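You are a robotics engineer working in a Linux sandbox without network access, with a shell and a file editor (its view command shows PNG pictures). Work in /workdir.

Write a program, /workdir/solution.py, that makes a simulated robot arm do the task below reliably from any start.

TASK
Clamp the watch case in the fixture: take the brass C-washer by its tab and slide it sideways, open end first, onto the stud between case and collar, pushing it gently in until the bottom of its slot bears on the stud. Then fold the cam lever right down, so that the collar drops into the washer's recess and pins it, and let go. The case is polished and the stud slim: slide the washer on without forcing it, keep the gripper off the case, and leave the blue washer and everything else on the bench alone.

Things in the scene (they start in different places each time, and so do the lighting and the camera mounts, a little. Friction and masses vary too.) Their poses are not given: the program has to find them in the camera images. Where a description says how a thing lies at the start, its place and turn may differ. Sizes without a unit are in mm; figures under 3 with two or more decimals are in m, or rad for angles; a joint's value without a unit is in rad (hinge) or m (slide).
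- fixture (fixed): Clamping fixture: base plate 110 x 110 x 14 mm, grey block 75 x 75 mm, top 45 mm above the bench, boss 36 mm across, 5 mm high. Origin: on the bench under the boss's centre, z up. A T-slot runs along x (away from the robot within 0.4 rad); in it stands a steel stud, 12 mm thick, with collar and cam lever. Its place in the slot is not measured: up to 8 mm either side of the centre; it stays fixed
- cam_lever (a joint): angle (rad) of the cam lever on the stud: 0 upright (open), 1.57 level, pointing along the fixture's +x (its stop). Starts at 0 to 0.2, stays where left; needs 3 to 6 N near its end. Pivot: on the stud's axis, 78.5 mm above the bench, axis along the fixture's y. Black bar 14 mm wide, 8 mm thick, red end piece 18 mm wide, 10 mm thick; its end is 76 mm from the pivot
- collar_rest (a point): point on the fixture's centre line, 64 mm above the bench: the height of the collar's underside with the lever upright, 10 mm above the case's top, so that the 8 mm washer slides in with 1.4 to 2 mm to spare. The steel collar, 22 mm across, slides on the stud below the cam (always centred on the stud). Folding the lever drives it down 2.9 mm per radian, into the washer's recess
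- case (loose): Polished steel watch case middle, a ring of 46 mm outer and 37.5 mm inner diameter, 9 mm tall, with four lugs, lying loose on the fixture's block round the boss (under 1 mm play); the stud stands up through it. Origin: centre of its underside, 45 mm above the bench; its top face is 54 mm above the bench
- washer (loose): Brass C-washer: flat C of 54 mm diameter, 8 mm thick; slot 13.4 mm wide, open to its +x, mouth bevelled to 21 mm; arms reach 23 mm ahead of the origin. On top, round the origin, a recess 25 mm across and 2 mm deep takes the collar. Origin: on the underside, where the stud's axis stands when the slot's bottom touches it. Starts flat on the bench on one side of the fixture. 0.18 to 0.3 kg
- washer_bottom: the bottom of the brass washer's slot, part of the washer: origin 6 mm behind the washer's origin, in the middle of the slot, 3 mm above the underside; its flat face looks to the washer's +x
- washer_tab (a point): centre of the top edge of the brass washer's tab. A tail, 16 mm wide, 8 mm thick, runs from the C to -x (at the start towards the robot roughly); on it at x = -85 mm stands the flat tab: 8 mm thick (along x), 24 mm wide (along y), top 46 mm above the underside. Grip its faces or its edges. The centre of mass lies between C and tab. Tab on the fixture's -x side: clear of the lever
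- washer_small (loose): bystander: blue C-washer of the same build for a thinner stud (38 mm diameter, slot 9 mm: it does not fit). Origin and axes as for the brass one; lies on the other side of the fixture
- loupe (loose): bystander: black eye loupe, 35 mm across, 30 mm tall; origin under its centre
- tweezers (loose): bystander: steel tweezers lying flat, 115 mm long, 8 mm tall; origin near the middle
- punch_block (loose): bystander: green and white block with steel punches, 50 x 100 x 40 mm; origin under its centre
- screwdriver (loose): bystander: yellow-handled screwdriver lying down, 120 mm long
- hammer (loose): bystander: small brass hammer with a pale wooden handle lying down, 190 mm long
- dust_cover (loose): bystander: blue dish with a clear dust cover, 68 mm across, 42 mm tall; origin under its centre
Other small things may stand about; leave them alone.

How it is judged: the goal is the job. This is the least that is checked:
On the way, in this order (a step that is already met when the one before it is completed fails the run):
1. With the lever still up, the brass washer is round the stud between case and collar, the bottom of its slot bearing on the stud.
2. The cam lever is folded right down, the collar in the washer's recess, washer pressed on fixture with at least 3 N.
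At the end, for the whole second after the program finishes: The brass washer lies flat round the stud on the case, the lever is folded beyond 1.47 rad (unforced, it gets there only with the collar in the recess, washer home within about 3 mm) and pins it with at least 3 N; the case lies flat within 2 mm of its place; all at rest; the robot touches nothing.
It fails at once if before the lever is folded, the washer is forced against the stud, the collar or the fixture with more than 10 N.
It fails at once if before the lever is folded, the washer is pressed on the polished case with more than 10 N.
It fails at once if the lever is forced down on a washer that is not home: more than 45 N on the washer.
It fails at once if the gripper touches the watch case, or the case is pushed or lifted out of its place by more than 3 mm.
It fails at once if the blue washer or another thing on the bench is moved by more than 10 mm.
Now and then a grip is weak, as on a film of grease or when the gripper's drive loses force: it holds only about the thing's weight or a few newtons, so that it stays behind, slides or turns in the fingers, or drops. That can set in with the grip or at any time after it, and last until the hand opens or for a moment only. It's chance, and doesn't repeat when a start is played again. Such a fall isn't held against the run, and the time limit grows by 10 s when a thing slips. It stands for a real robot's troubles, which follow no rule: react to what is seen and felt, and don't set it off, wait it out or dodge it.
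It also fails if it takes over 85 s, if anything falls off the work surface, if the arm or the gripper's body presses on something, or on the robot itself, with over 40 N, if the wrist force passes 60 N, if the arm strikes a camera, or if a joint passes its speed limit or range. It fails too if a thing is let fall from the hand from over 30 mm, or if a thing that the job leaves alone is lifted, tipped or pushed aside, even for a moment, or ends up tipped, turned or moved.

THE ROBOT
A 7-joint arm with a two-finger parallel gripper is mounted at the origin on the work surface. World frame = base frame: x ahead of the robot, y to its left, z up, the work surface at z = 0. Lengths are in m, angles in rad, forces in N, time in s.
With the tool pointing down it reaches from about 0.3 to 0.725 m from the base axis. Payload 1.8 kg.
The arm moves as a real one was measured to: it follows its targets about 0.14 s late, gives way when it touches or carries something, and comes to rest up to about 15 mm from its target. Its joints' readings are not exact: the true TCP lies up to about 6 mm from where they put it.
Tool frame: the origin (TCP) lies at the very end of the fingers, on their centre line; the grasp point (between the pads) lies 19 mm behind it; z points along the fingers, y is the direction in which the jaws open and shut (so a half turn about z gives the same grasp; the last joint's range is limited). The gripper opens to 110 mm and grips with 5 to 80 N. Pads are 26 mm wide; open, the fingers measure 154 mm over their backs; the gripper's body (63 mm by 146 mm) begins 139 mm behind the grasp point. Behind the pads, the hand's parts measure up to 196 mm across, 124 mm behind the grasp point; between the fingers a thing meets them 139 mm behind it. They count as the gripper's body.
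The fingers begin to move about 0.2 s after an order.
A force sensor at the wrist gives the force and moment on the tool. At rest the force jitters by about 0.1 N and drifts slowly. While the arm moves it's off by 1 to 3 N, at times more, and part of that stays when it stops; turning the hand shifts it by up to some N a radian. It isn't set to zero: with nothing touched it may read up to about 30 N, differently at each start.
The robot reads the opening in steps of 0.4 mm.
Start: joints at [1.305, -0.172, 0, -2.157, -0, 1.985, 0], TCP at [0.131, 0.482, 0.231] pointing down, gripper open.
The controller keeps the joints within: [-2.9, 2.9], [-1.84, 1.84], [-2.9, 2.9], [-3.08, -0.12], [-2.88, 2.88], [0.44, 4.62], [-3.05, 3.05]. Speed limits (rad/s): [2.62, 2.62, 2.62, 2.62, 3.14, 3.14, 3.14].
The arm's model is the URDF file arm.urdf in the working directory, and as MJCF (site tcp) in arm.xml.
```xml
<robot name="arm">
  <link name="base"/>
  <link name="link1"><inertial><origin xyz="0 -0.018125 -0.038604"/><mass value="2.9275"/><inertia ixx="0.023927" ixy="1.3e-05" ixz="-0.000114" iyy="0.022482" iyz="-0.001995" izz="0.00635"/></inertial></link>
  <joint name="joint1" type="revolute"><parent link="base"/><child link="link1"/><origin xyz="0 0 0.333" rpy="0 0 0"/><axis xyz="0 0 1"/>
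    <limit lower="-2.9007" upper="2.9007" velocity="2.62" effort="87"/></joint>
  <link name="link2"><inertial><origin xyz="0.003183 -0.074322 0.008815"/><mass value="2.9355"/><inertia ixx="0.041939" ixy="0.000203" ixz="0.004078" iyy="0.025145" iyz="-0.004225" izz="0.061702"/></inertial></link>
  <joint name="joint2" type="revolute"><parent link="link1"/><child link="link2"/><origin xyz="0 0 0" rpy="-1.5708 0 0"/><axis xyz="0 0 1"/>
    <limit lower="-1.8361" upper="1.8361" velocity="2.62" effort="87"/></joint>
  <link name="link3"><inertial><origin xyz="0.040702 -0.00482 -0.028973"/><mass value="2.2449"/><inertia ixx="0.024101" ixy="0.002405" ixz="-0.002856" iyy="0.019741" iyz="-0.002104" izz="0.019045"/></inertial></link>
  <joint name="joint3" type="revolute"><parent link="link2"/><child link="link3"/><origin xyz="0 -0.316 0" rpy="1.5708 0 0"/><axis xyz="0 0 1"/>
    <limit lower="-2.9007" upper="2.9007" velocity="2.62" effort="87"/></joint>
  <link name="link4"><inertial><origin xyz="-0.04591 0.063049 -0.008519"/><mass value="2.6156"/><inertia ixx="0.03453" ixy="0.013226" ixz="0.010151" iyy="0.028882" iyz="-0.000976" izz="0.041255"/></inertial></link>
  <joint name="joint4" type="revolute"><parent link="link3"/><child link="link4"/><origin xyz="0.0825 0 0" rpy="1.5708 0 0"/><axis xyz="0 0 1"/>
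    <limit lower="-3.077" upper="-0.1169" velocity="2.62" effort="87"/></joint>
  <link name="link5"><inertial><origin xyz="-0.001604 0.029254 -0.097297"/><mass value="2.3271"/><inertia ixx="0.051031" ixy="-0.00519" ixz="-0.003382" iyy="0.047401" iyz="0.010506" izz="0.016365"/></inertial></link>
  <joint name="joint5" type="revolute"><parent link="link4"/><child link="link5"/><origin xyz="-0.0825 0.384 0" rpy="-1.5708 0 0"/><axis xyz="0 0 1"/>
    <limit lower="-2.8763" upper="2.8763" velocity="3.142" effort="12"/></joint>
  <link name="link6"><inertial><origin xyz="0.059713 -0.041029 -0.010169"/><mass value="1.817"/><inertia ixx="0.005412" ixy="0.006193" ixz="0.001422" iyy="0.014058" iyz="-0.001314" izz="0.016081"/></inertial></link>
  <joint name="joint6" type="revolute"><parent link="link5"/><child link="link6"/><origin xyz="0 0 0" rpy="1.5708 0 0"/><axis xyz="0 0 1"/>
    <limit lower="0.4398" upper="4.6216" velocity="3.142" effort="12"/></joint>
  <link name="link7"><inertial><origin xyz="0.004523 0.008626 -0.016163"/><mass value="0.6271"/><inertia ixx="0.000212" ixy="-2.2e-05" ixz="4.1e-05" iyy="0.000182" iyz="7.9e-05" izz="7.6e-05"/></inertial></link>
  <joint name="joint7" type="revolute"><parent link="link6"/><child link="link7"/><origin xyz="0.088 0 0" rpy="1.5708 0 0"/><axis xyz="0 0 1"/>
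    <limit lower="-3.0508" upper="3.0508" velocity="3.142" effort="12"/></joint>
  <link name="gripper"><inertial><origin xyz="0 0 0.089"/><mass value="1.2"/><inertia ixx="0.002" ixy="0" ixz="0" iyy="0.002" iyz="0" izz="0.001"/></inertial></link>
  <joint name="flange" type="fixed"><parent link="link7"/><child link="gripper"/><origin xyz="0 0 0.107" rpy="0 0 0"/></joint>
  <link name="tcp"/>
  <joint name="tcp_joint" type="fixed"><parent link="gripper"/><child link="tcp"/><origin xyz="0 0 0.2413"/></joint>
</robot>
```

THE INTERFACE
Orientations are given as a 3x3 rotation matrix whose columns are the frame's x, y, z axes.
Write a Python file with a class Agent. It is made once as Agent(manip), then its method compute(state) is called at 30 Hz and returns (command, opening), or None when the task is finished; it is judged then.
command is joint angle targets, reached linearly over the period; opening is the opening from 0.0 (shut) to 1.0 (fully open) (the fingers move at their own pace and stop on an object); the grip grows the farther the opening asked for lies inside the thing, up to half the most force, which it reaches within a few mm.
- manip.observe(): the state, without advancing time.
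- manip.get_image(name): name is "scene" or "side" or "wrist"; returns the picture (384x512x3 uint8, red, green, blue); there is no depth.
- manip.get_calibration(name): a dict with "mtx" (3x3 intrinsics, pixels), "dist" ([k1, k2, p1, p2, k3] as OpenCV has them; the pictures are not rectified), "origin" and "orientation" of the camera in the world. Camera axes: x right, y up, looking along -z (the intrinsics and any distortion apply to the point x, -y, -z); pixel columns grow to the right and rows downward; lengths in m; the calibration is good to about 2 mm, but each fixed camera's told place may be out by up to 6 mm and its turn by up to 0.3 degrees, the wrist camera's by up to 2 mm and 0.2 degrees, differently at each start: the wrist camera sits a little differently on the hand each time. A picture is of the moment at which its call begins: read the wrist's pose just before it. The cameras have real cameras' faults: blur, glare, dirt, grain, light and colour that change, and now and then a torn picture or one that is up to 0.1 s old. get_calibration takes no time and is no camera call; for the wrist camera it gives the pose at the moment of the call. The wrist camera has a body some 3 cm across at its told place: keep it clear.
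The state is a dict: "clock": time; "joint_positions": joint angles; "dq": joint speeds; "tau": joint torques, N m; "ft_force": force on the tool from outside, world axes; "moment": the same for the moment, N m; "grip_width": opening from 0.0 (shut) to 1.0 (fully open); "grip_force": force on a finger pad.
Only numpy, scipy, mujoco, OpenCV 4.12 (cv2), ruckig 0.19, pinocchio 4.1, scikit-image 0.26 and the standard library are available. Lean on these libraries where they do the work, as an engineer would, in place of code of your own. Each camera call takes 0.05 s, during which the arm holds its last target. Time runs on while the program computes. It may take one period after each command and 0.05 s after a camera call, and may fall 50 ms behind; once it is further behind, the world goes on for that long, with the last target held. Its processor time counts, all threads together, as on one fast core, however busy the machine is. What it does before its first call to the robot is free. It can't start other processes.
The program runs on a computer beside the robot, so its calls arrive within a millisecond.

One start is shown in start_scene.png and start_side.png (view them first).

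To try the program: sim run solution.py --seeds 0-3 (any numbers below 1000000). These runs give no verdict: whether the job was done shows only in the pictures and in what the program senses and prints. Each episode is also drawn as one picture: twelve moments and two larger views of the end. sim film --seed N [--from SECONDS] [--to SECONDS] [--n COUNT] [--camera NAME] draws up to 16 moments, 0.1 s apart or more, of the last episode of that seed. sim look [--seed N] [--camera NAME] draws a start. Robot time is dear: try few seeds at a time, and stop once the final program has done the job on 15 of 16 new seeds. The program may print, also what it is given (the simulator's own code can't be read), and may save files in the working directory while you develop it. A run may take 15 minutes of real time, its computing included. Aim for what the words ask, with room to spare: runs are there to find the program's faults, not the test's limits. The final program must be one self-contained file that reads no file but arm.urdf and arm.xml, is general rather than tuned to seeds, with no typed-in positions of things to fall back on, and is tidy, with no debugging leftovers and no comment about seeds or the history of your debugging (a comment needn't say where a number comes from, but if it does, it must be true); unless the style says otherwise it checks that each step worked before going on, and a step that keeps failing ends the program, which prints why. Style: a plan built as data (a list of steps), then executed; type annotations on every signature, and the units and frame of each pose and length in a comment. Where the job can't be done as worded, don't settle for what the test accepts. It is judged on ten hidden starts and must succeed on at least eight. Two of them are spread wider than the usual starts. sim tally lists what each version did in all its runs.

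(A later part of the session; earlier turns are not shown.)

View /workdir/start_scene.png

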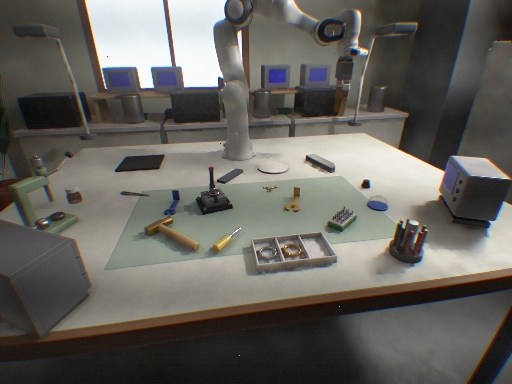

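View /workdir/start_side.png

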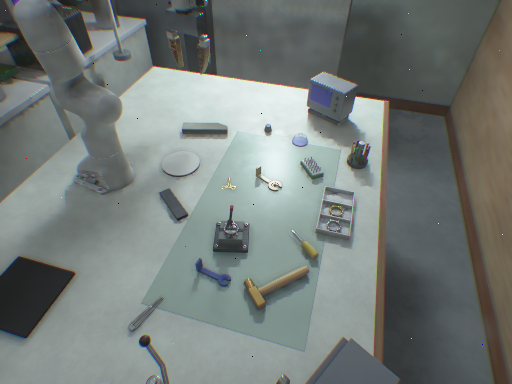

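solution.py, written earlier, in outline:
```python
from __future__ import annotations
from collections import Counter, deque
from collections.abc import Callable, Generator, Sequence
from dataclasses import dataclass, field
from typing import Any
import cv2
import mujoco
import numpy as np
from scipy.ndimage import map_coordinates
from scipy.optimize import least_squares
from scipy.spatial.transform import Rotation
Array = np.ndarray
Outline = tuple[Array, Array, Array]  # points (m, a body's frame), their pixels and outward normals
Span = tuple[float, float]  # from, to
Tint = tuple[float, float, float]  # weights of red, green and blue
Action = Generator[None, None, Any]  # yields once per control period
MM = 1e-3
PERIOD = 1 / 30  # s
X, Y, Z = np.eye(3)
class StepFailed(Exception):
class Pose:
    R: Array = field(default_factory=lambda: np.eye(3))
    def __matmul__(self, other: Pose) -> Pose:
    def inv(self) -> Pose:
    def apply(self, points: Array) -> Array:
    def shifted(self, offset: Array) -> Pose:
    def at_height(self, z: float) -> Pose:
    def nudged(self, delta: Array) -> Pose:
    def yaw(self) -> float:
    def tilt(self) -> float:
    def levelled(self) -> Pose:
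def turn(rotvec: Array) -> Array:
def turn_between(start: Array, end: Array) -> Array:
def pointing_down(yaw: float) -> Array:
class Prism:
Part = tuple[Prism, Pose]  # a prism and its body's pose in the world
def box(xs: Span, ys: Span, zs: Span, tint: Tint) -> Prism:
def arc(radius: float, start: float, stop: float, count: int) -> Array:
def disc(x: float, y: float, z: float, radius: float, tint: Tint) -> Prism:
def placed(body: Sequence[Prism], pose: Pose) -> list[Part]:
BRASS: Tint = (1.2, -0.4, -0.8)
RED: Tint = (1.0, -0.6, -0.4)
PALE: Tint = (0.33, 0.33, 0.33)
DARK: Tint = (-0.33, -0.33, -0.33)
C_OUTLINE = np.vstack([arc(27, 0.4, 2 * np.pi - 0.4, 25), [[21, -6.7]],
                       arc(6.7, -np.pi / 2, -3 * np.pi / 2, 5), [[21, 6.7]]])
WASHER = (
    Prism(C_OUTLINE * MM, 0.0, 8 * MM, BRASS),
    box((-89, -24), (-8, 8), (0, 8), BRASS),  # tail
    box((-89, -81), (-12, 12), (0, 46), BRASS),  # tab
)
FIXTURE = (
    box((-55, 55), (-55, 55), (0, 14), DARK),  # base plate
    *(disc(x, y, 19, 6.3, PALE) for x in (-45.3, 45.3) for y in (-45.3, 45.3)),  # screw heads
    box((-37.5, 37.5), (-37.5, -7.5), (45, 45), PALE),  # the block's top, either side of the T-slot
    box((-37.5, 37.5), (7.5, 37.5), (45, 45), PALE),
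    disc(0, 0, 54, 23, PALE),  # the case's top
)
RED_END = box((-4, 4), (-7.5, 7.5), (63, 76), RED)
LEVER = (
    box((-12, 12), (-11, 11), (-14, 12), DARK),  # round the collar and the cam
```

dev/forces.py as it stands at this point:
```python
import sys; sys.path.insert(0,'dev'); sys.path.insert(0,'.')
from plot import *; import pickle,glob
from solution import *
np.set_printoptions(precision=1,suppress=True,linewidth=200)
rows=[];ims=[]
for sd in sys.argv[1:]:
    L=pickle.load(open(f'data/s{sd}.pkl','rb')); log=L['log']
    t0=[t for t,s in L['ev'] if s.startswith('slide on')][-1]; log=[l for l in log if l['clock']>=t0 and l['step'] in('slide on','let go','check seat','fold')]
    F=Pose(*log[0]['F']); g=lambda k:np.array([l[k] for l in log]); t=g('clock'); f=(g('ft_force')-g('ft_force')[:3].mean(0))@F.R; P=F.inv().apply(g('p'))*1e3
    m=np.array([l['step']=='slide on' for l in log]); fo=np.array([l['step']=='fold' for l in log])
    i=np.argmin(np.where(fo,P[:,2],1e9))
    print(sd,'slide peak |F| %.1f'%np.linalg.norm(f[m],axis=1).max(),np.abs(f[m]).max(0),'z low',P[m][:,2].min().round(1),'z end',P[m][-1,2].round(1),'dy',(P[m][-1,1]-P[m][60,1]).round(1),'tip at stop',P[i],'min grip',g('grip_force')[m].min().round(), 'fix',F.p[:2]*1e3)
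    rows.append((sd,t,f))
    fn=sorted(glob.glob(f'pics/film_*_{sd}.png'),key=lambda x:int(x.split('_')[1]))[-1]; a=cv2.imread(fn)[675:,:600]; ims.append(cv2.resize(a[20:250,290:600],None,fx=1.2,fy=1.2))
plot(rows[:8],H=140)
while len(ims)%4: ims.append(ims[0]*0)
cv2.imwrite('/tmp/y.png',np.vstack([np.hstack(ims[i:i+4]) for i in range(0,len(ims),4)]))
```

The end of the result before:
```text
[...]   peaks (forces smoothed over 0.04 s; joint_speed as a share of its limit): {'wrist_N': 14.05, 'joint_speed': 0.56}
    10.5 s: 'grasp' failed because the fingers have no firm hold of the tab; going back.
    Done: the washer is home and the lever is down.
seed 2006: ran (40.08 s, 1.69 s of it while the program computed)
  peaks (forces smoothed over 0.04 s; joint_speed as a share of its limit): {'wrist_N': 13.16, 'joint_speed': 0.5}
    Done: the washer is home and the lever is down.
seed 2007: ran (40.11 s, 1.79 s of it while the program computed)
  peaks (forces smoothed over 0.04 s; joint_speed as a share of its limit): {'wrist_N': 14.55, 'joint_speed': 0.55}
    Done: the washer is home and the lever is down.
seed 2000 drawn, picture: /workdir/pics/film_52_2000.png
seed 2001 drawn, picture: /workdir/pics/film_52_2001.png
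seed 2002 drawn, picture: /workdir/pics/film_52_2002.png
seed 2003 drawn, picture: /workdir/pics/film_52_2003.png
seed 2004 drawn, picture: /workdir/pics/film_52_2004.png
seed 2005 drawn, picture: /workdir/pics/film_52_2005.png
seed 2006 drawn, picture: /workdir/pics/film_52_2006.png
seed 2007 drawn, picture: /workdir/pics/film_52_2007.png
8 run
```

```bash
cd /workdir; sim run solution.py --seeds 2008-2015 | grep -v -e printed -e drawn; python - <<'E'
import cv2,glob,numpy as np
ims=[]
for sd in range(2000,2016):
    a=cv2.imread(glob.glob(f'pics/film_*_{sd}.png')[0])[675:]
    w=a[:260,:600]; w=w[:,300:600] if np.mean(w[80:220,380:480])<np.mean(w[80:220,120:220]) else w[:,20:320]
    im=np.hstack([w,a[110:370,770:1030]]); cv2.putText(im,str(sd),(3,250),0,.6,(0,0,255),2); ims.append(im)
for k in (0,1): cv2.imwrite(f'/tmp/e{k}.png',np.vstack([np.hstack(ims[8*k+i:8*k+i+2]) for i in (0,2,4,6)]))
E
```

View /tmp/e0.png

View /tmp/e1.png

```text
seed 2008: ran (38.98 s, 1.63 s of it while the program computed)
  peaks (forces smoothed over 0.04 s; joint_speed as a share of its limit): {'wrist_N': 14.27, 'joint_speed': 0.58}
    Done: the washer is home and the lever is down.
seed 2009: ran (38.86 s, 1.24 s of it while the program computed)
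  peaks (forces smoothed over 0.04 s; joint_speed as a share of its limit): {'wrist_N': 13.59, 'joint_speed': 0.5}
    Done: the washer is home and the lever is down.
seed 2010: ran (37.96 s, 1.57 s of it while the program computed)
  peaks (forces smoothed over 0.04 s; joint_speed as a share of its limit): {'wrist_N': 13.42, 'joint_speed': 0.48}
    Done: the washer is home and the lever is down.
seed 2011: ran (39.08 s, 1.67 s of it while the program computed)
  peaks (forces smoothed over 0.04 s; joint_speed as a share of its limit): {'wrist_N': 13.91, 'joint_speed': 0.51}
    Done: the washer is home and the lever is down.
seed 2012: ran (40.69 s, 1.81 s of it while the program computed)
  peaks (forces smoothed over 0.04 s; joint_speed as a share of its limit): {'wrist_N': 13.45, 'joint_speed': 0.51}
    Done: the washer is home and the lever is down.
seed 2013: ran (39.31 s, 1.62 s of it while the program computed)
  peaks (forces smoothed over 0.04 s; joint_speed as a share of its limit): {'wrist_N': 14.32, 'joint_speed': 0.53}
    Done: the washer is home and the lever is down.
seed 2014: ran (42.3 s, 1.58 s of it while the program computed)
  peaks (forces smoothed over 0.04 s; joint_speed as a share of its limit): {'wrist_N': 13.92, 'joint_speed': 0.59}
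    Done: the washer is home and the lever is down.
seed 2015: ran (47.36 s, 1.77 s of it while the program computed)
  peaks (forces smoothed over 0.04 s; joint_speed as a share of its limit): {'wrist_N': 3.47, 'joint_speed': 0.6}
    15.2 s: 'align' failed because the washer has slipped in the fingers; going back.
    30.6 s: 'align' failed because the washer has slipped in the fingers; going back.
    Giving up: 'align' failed 3 times, at last because the washer has slipped in the fingers.
8 run
```

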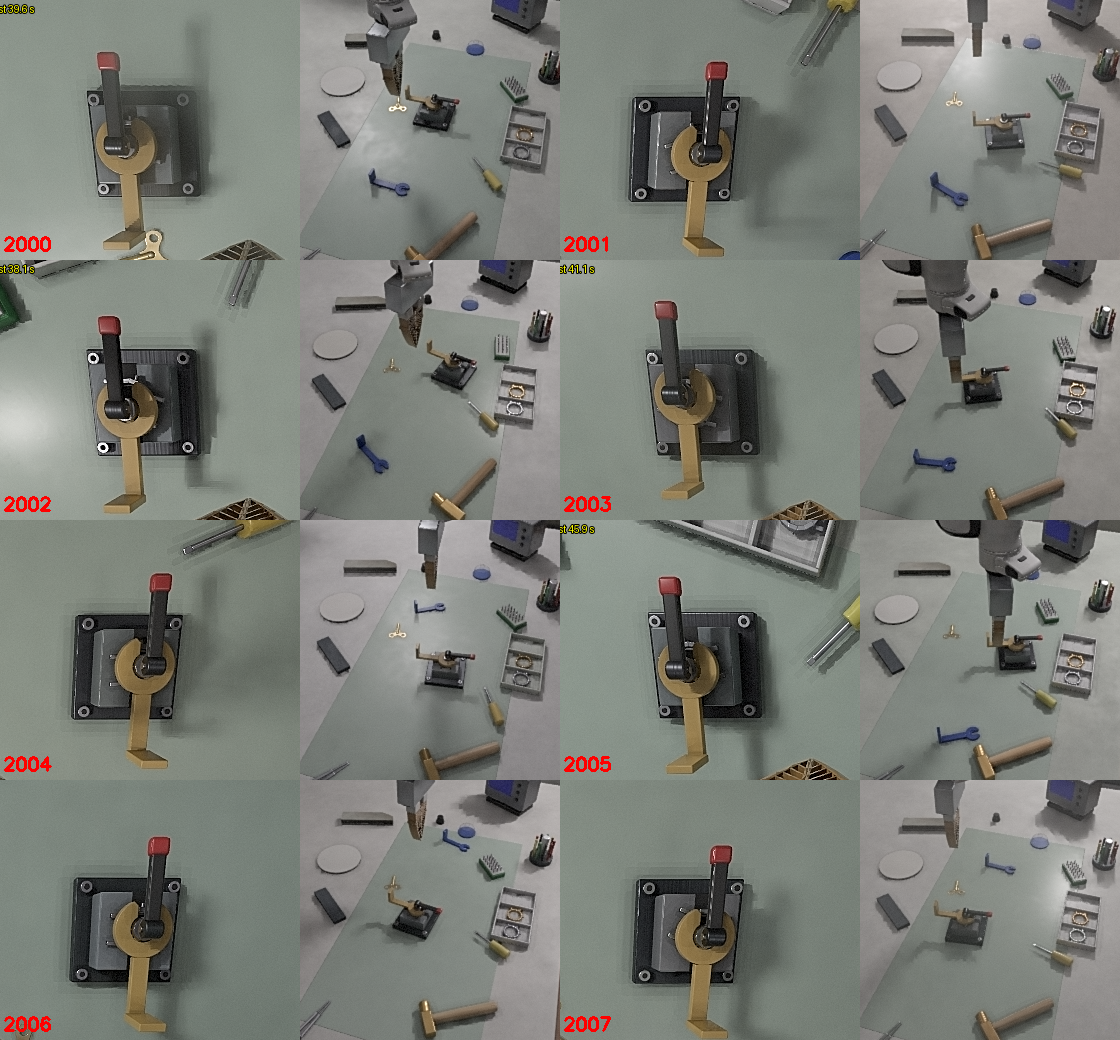

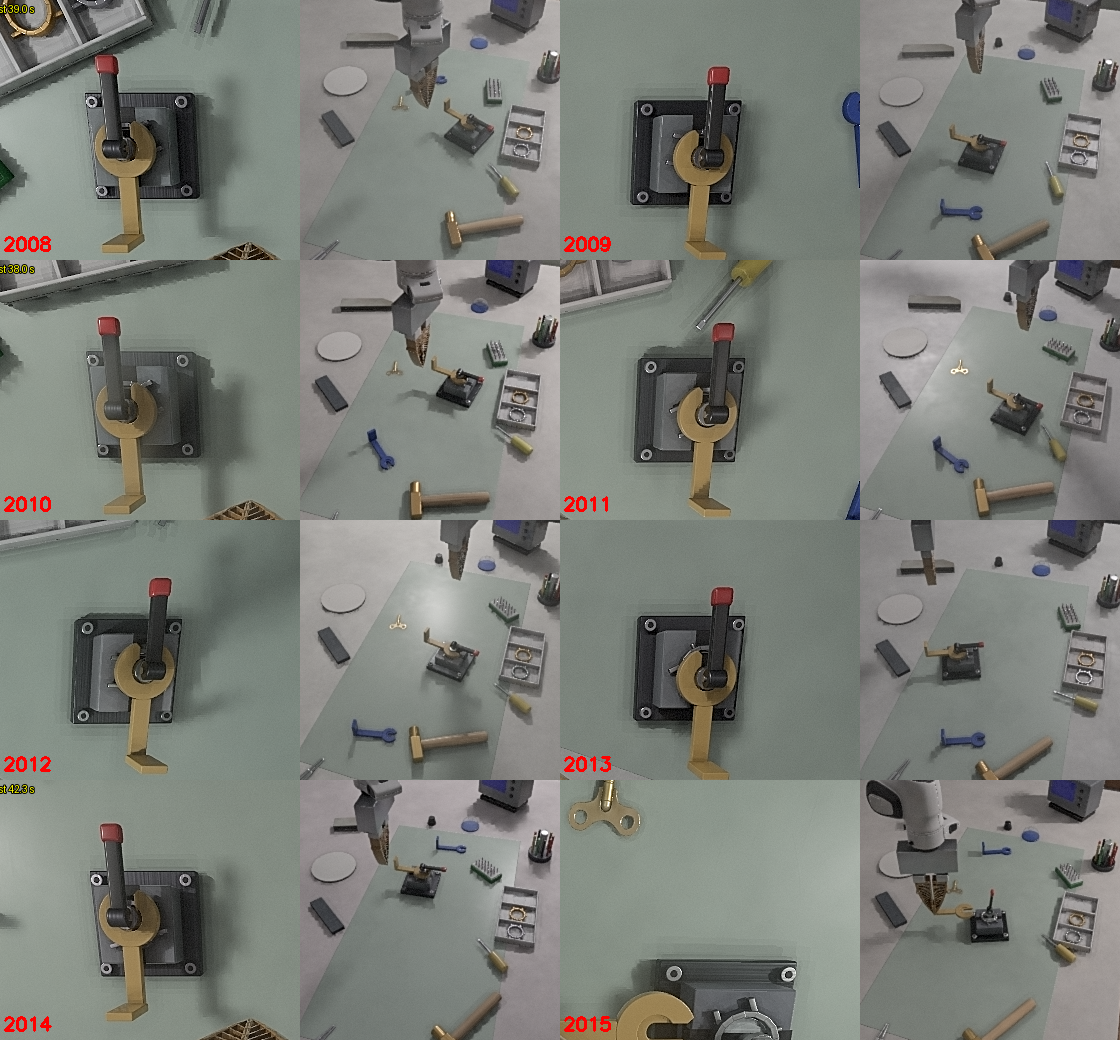

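```bash
cd /workdir; sim film --seed 2015 --from 11.2 --to 15.2 --n 4 --camera wrist; python - <<'E'
import sys; sys.path.insert(0,'.')
import pickle,glob
from solution import *
np.set_printoptions(precision=1,suppress=True)
for f in sorted(glob.glob('data/s*.pkl')):
    L=pickle.load(open(f,'rb')); prev=None; o=[]
    for k,n,p,R,s in L['fits']:
        P=L['pics'][k]
        if n=='W' and P['step'] in('grasp','carry','align') and P['gap']<.009 and s>.5:
            T=Pose(*P['tcp']); v=View(P['img'],P['cal'],T,P['gap'])
            if P['step']=='grasp': prev=T.inv()@v.settle(Pose(p,R),0,.004); continue
            if prev is None: continue
            e=T@prev; w=v.settle(Pose(p,R),e.p[2],.004); o.append((P['step'],((e.inv()@w).p[:2]*1e3).round(1).tolist())); prev=T.inv()@w
    print(f,o)
E
```

```text
picture: /workdir/pics/part_3_2015.png
data/s0.pkl [('carry', [-0.5, 0.4]), ('carry', [-0.1, 0.4]), ('align', [0.1, -0.1])]
data/s1.pkl [('carry', [-0.2, 0.3]), ('align', [0.7, -0.1])]
data/s100.pkl [('carry', [-0.6, 0.2]), ('align', [0.4, -0.2])]
data/s101.pkl [('carry', [-0.5, 0.5]), ('align', [0.5, -0.2])]
data/s102.pkl [('carry', [-0.2, 0.1]), ('align', [0.4, 0.2])]
data/s103.pkl [('carry', [-0.0, 0.3]), ('align', [0.9, 0.0])]
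data/s104.pkl [('carry', [-0.5, 0.3]), ('align', [0.5, -0.2])]
data/s105.pkl [('carry', [-0.4, 0.4]), ('align', [0.6, 0.1])]
data/s106.pkl [('carry', [-0.5, 0.2]), ('align', [0.8, 0.1])]
data/s107.pkl [('carry', [-0.5, 0.3]), ('align', [0.4, 0.2])]
data/s2.pkl [('carry', [-0.5, 0.2]), ('align', [-34.3, 16.1]), ('carry', [0.0, 0.2]), ('align', [0.1, 0.0])]
data/s3.pkl []
data/s4.pkl [('carry', [-0.1, 0.2]), ('align', [0.5, 0.1]), ('carry', [-0.1, 0.2]), ('align', [0.5, 0.2])]
data/s5.pkl [('carry', [-0.2, 0.3]), ('align', [0.7, 0.0]), ('carry', [-0.6, 0.6]), ('align', [0.9, -0.1])]
data/s6.pkl [('carry', [-0.7, 0.5]), ('align', [0.5, -0.2])]
data/s7.pkl [('carry', [-0.2, 0.1]), ('align', [0.4, 0.2])]
data/s8.pkl [('carry', [-0.5, 0.2]), ('align', [0.7, 0.1])]
```

View /workdir/pics/part_3_2015.png

```bash
cd /workdir; sim tally | tail -30; md5sum solution.py
```

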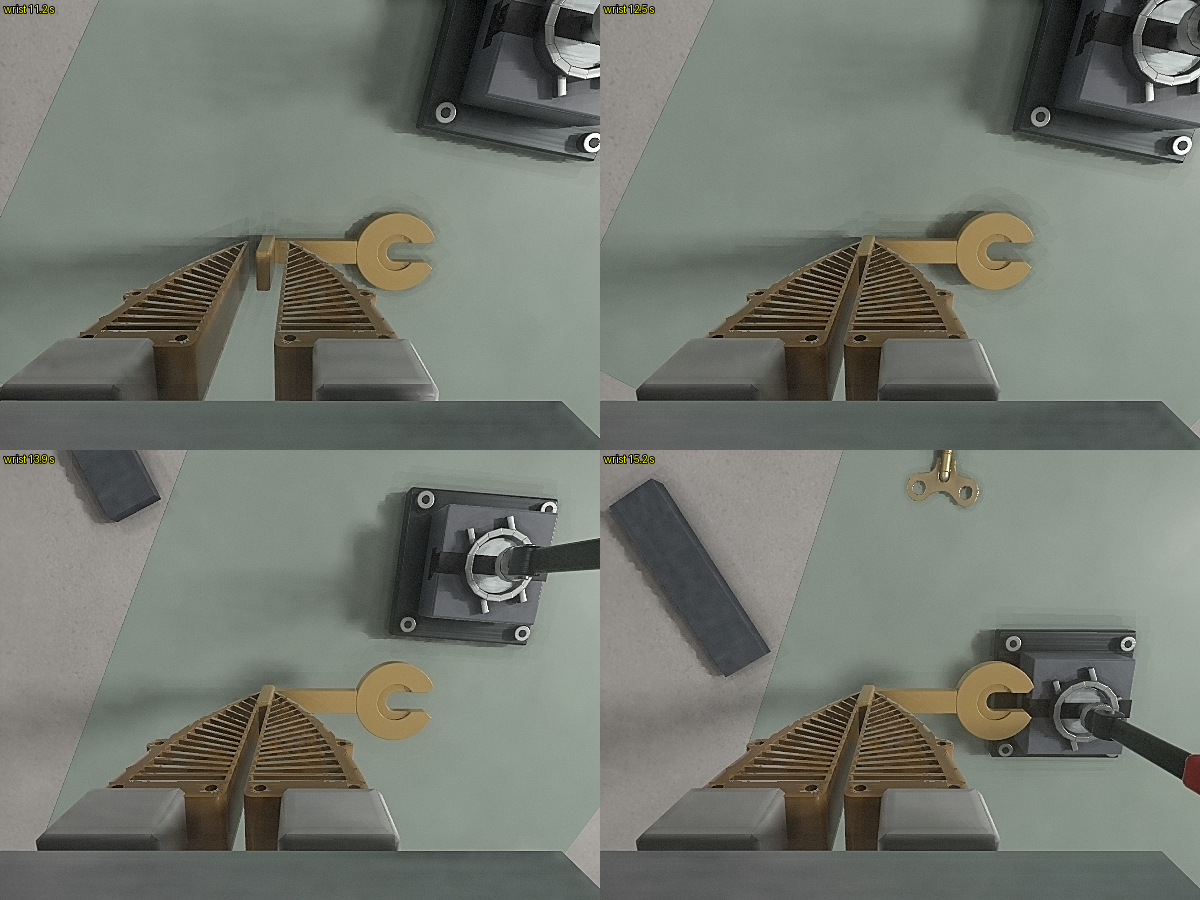

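```text
versions 1-1: 2 runs
version 2, dev/run.py: 1 runs, on seeds 0; peak wrist force 2 N, highest fall 0 mm, largest shift of a thing to be left alone 0 mm
version 3, dev/run.py: 1 runs, on seeds 0; peak wrist force 4 N, highest fall 0 mm, largest shift of a thing to be left alone 0 mm
version 4, dev/run.py: 12 runs, on seeds 1-12; peak wrist force 1 N, highest fall 0 mm, largest shift of a thing to be left alone 0 mm
version 5, dev/run.py: 1 runs, on seeds 0; peak wrist force 4 N, highest fall 0 mm, largest shift of a thing to be left alone 0 mm
version 6, dev/run.py: 9 runs, on seeds 0-8; peak wrist force 14 N, highest fall 0 mm, largest shift of a thing to be left alone 0 mm
version 7, dev/run.py: 1 runs, on seeds 1; peak wrist force 4 N, highest fall 0 mm, largest shift of a thing to be left alone 0 mm
version 8, dev/run.py: 1 runs, on seeds 1; peak wrist force 13 N, highest fall 0 mm, largest shift of a thing to be left alone 0 mm
version 9, dev/run.py: 4 runs, on seeds 0,2,4,8; peak wrist force 14 N, highest fall 44 mm, largest shift of a thing to be left alone 1 mm
version 10, dev/run.py: 3 runs, on seeds 4-5,7; peak wrist force 15 N, highest fall 12 mm, largest shift of a thing to be left alone 1 mm
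version 11, dev/run.py: 8 runs, on seeds 100-107; peak wrist force 14 N, highest fall 0 mm, largest shift of a thing to be left alone 0 mm
version 12, dev/run.py: 1 runs, on seeds 6; peak wrist force 14 N, highest fall 0 mm, largest shift of a thing to be left alone 0 mm
version 13, solution.py as it stands: 16 runs, on seeds 2000-2015; peak wrist force 15 N, highest fall 0 mm, largest shift of a thing to be left alone 0 mm
3e8130f138fed6ddd6045e458c9f6bcd  solution.py
```

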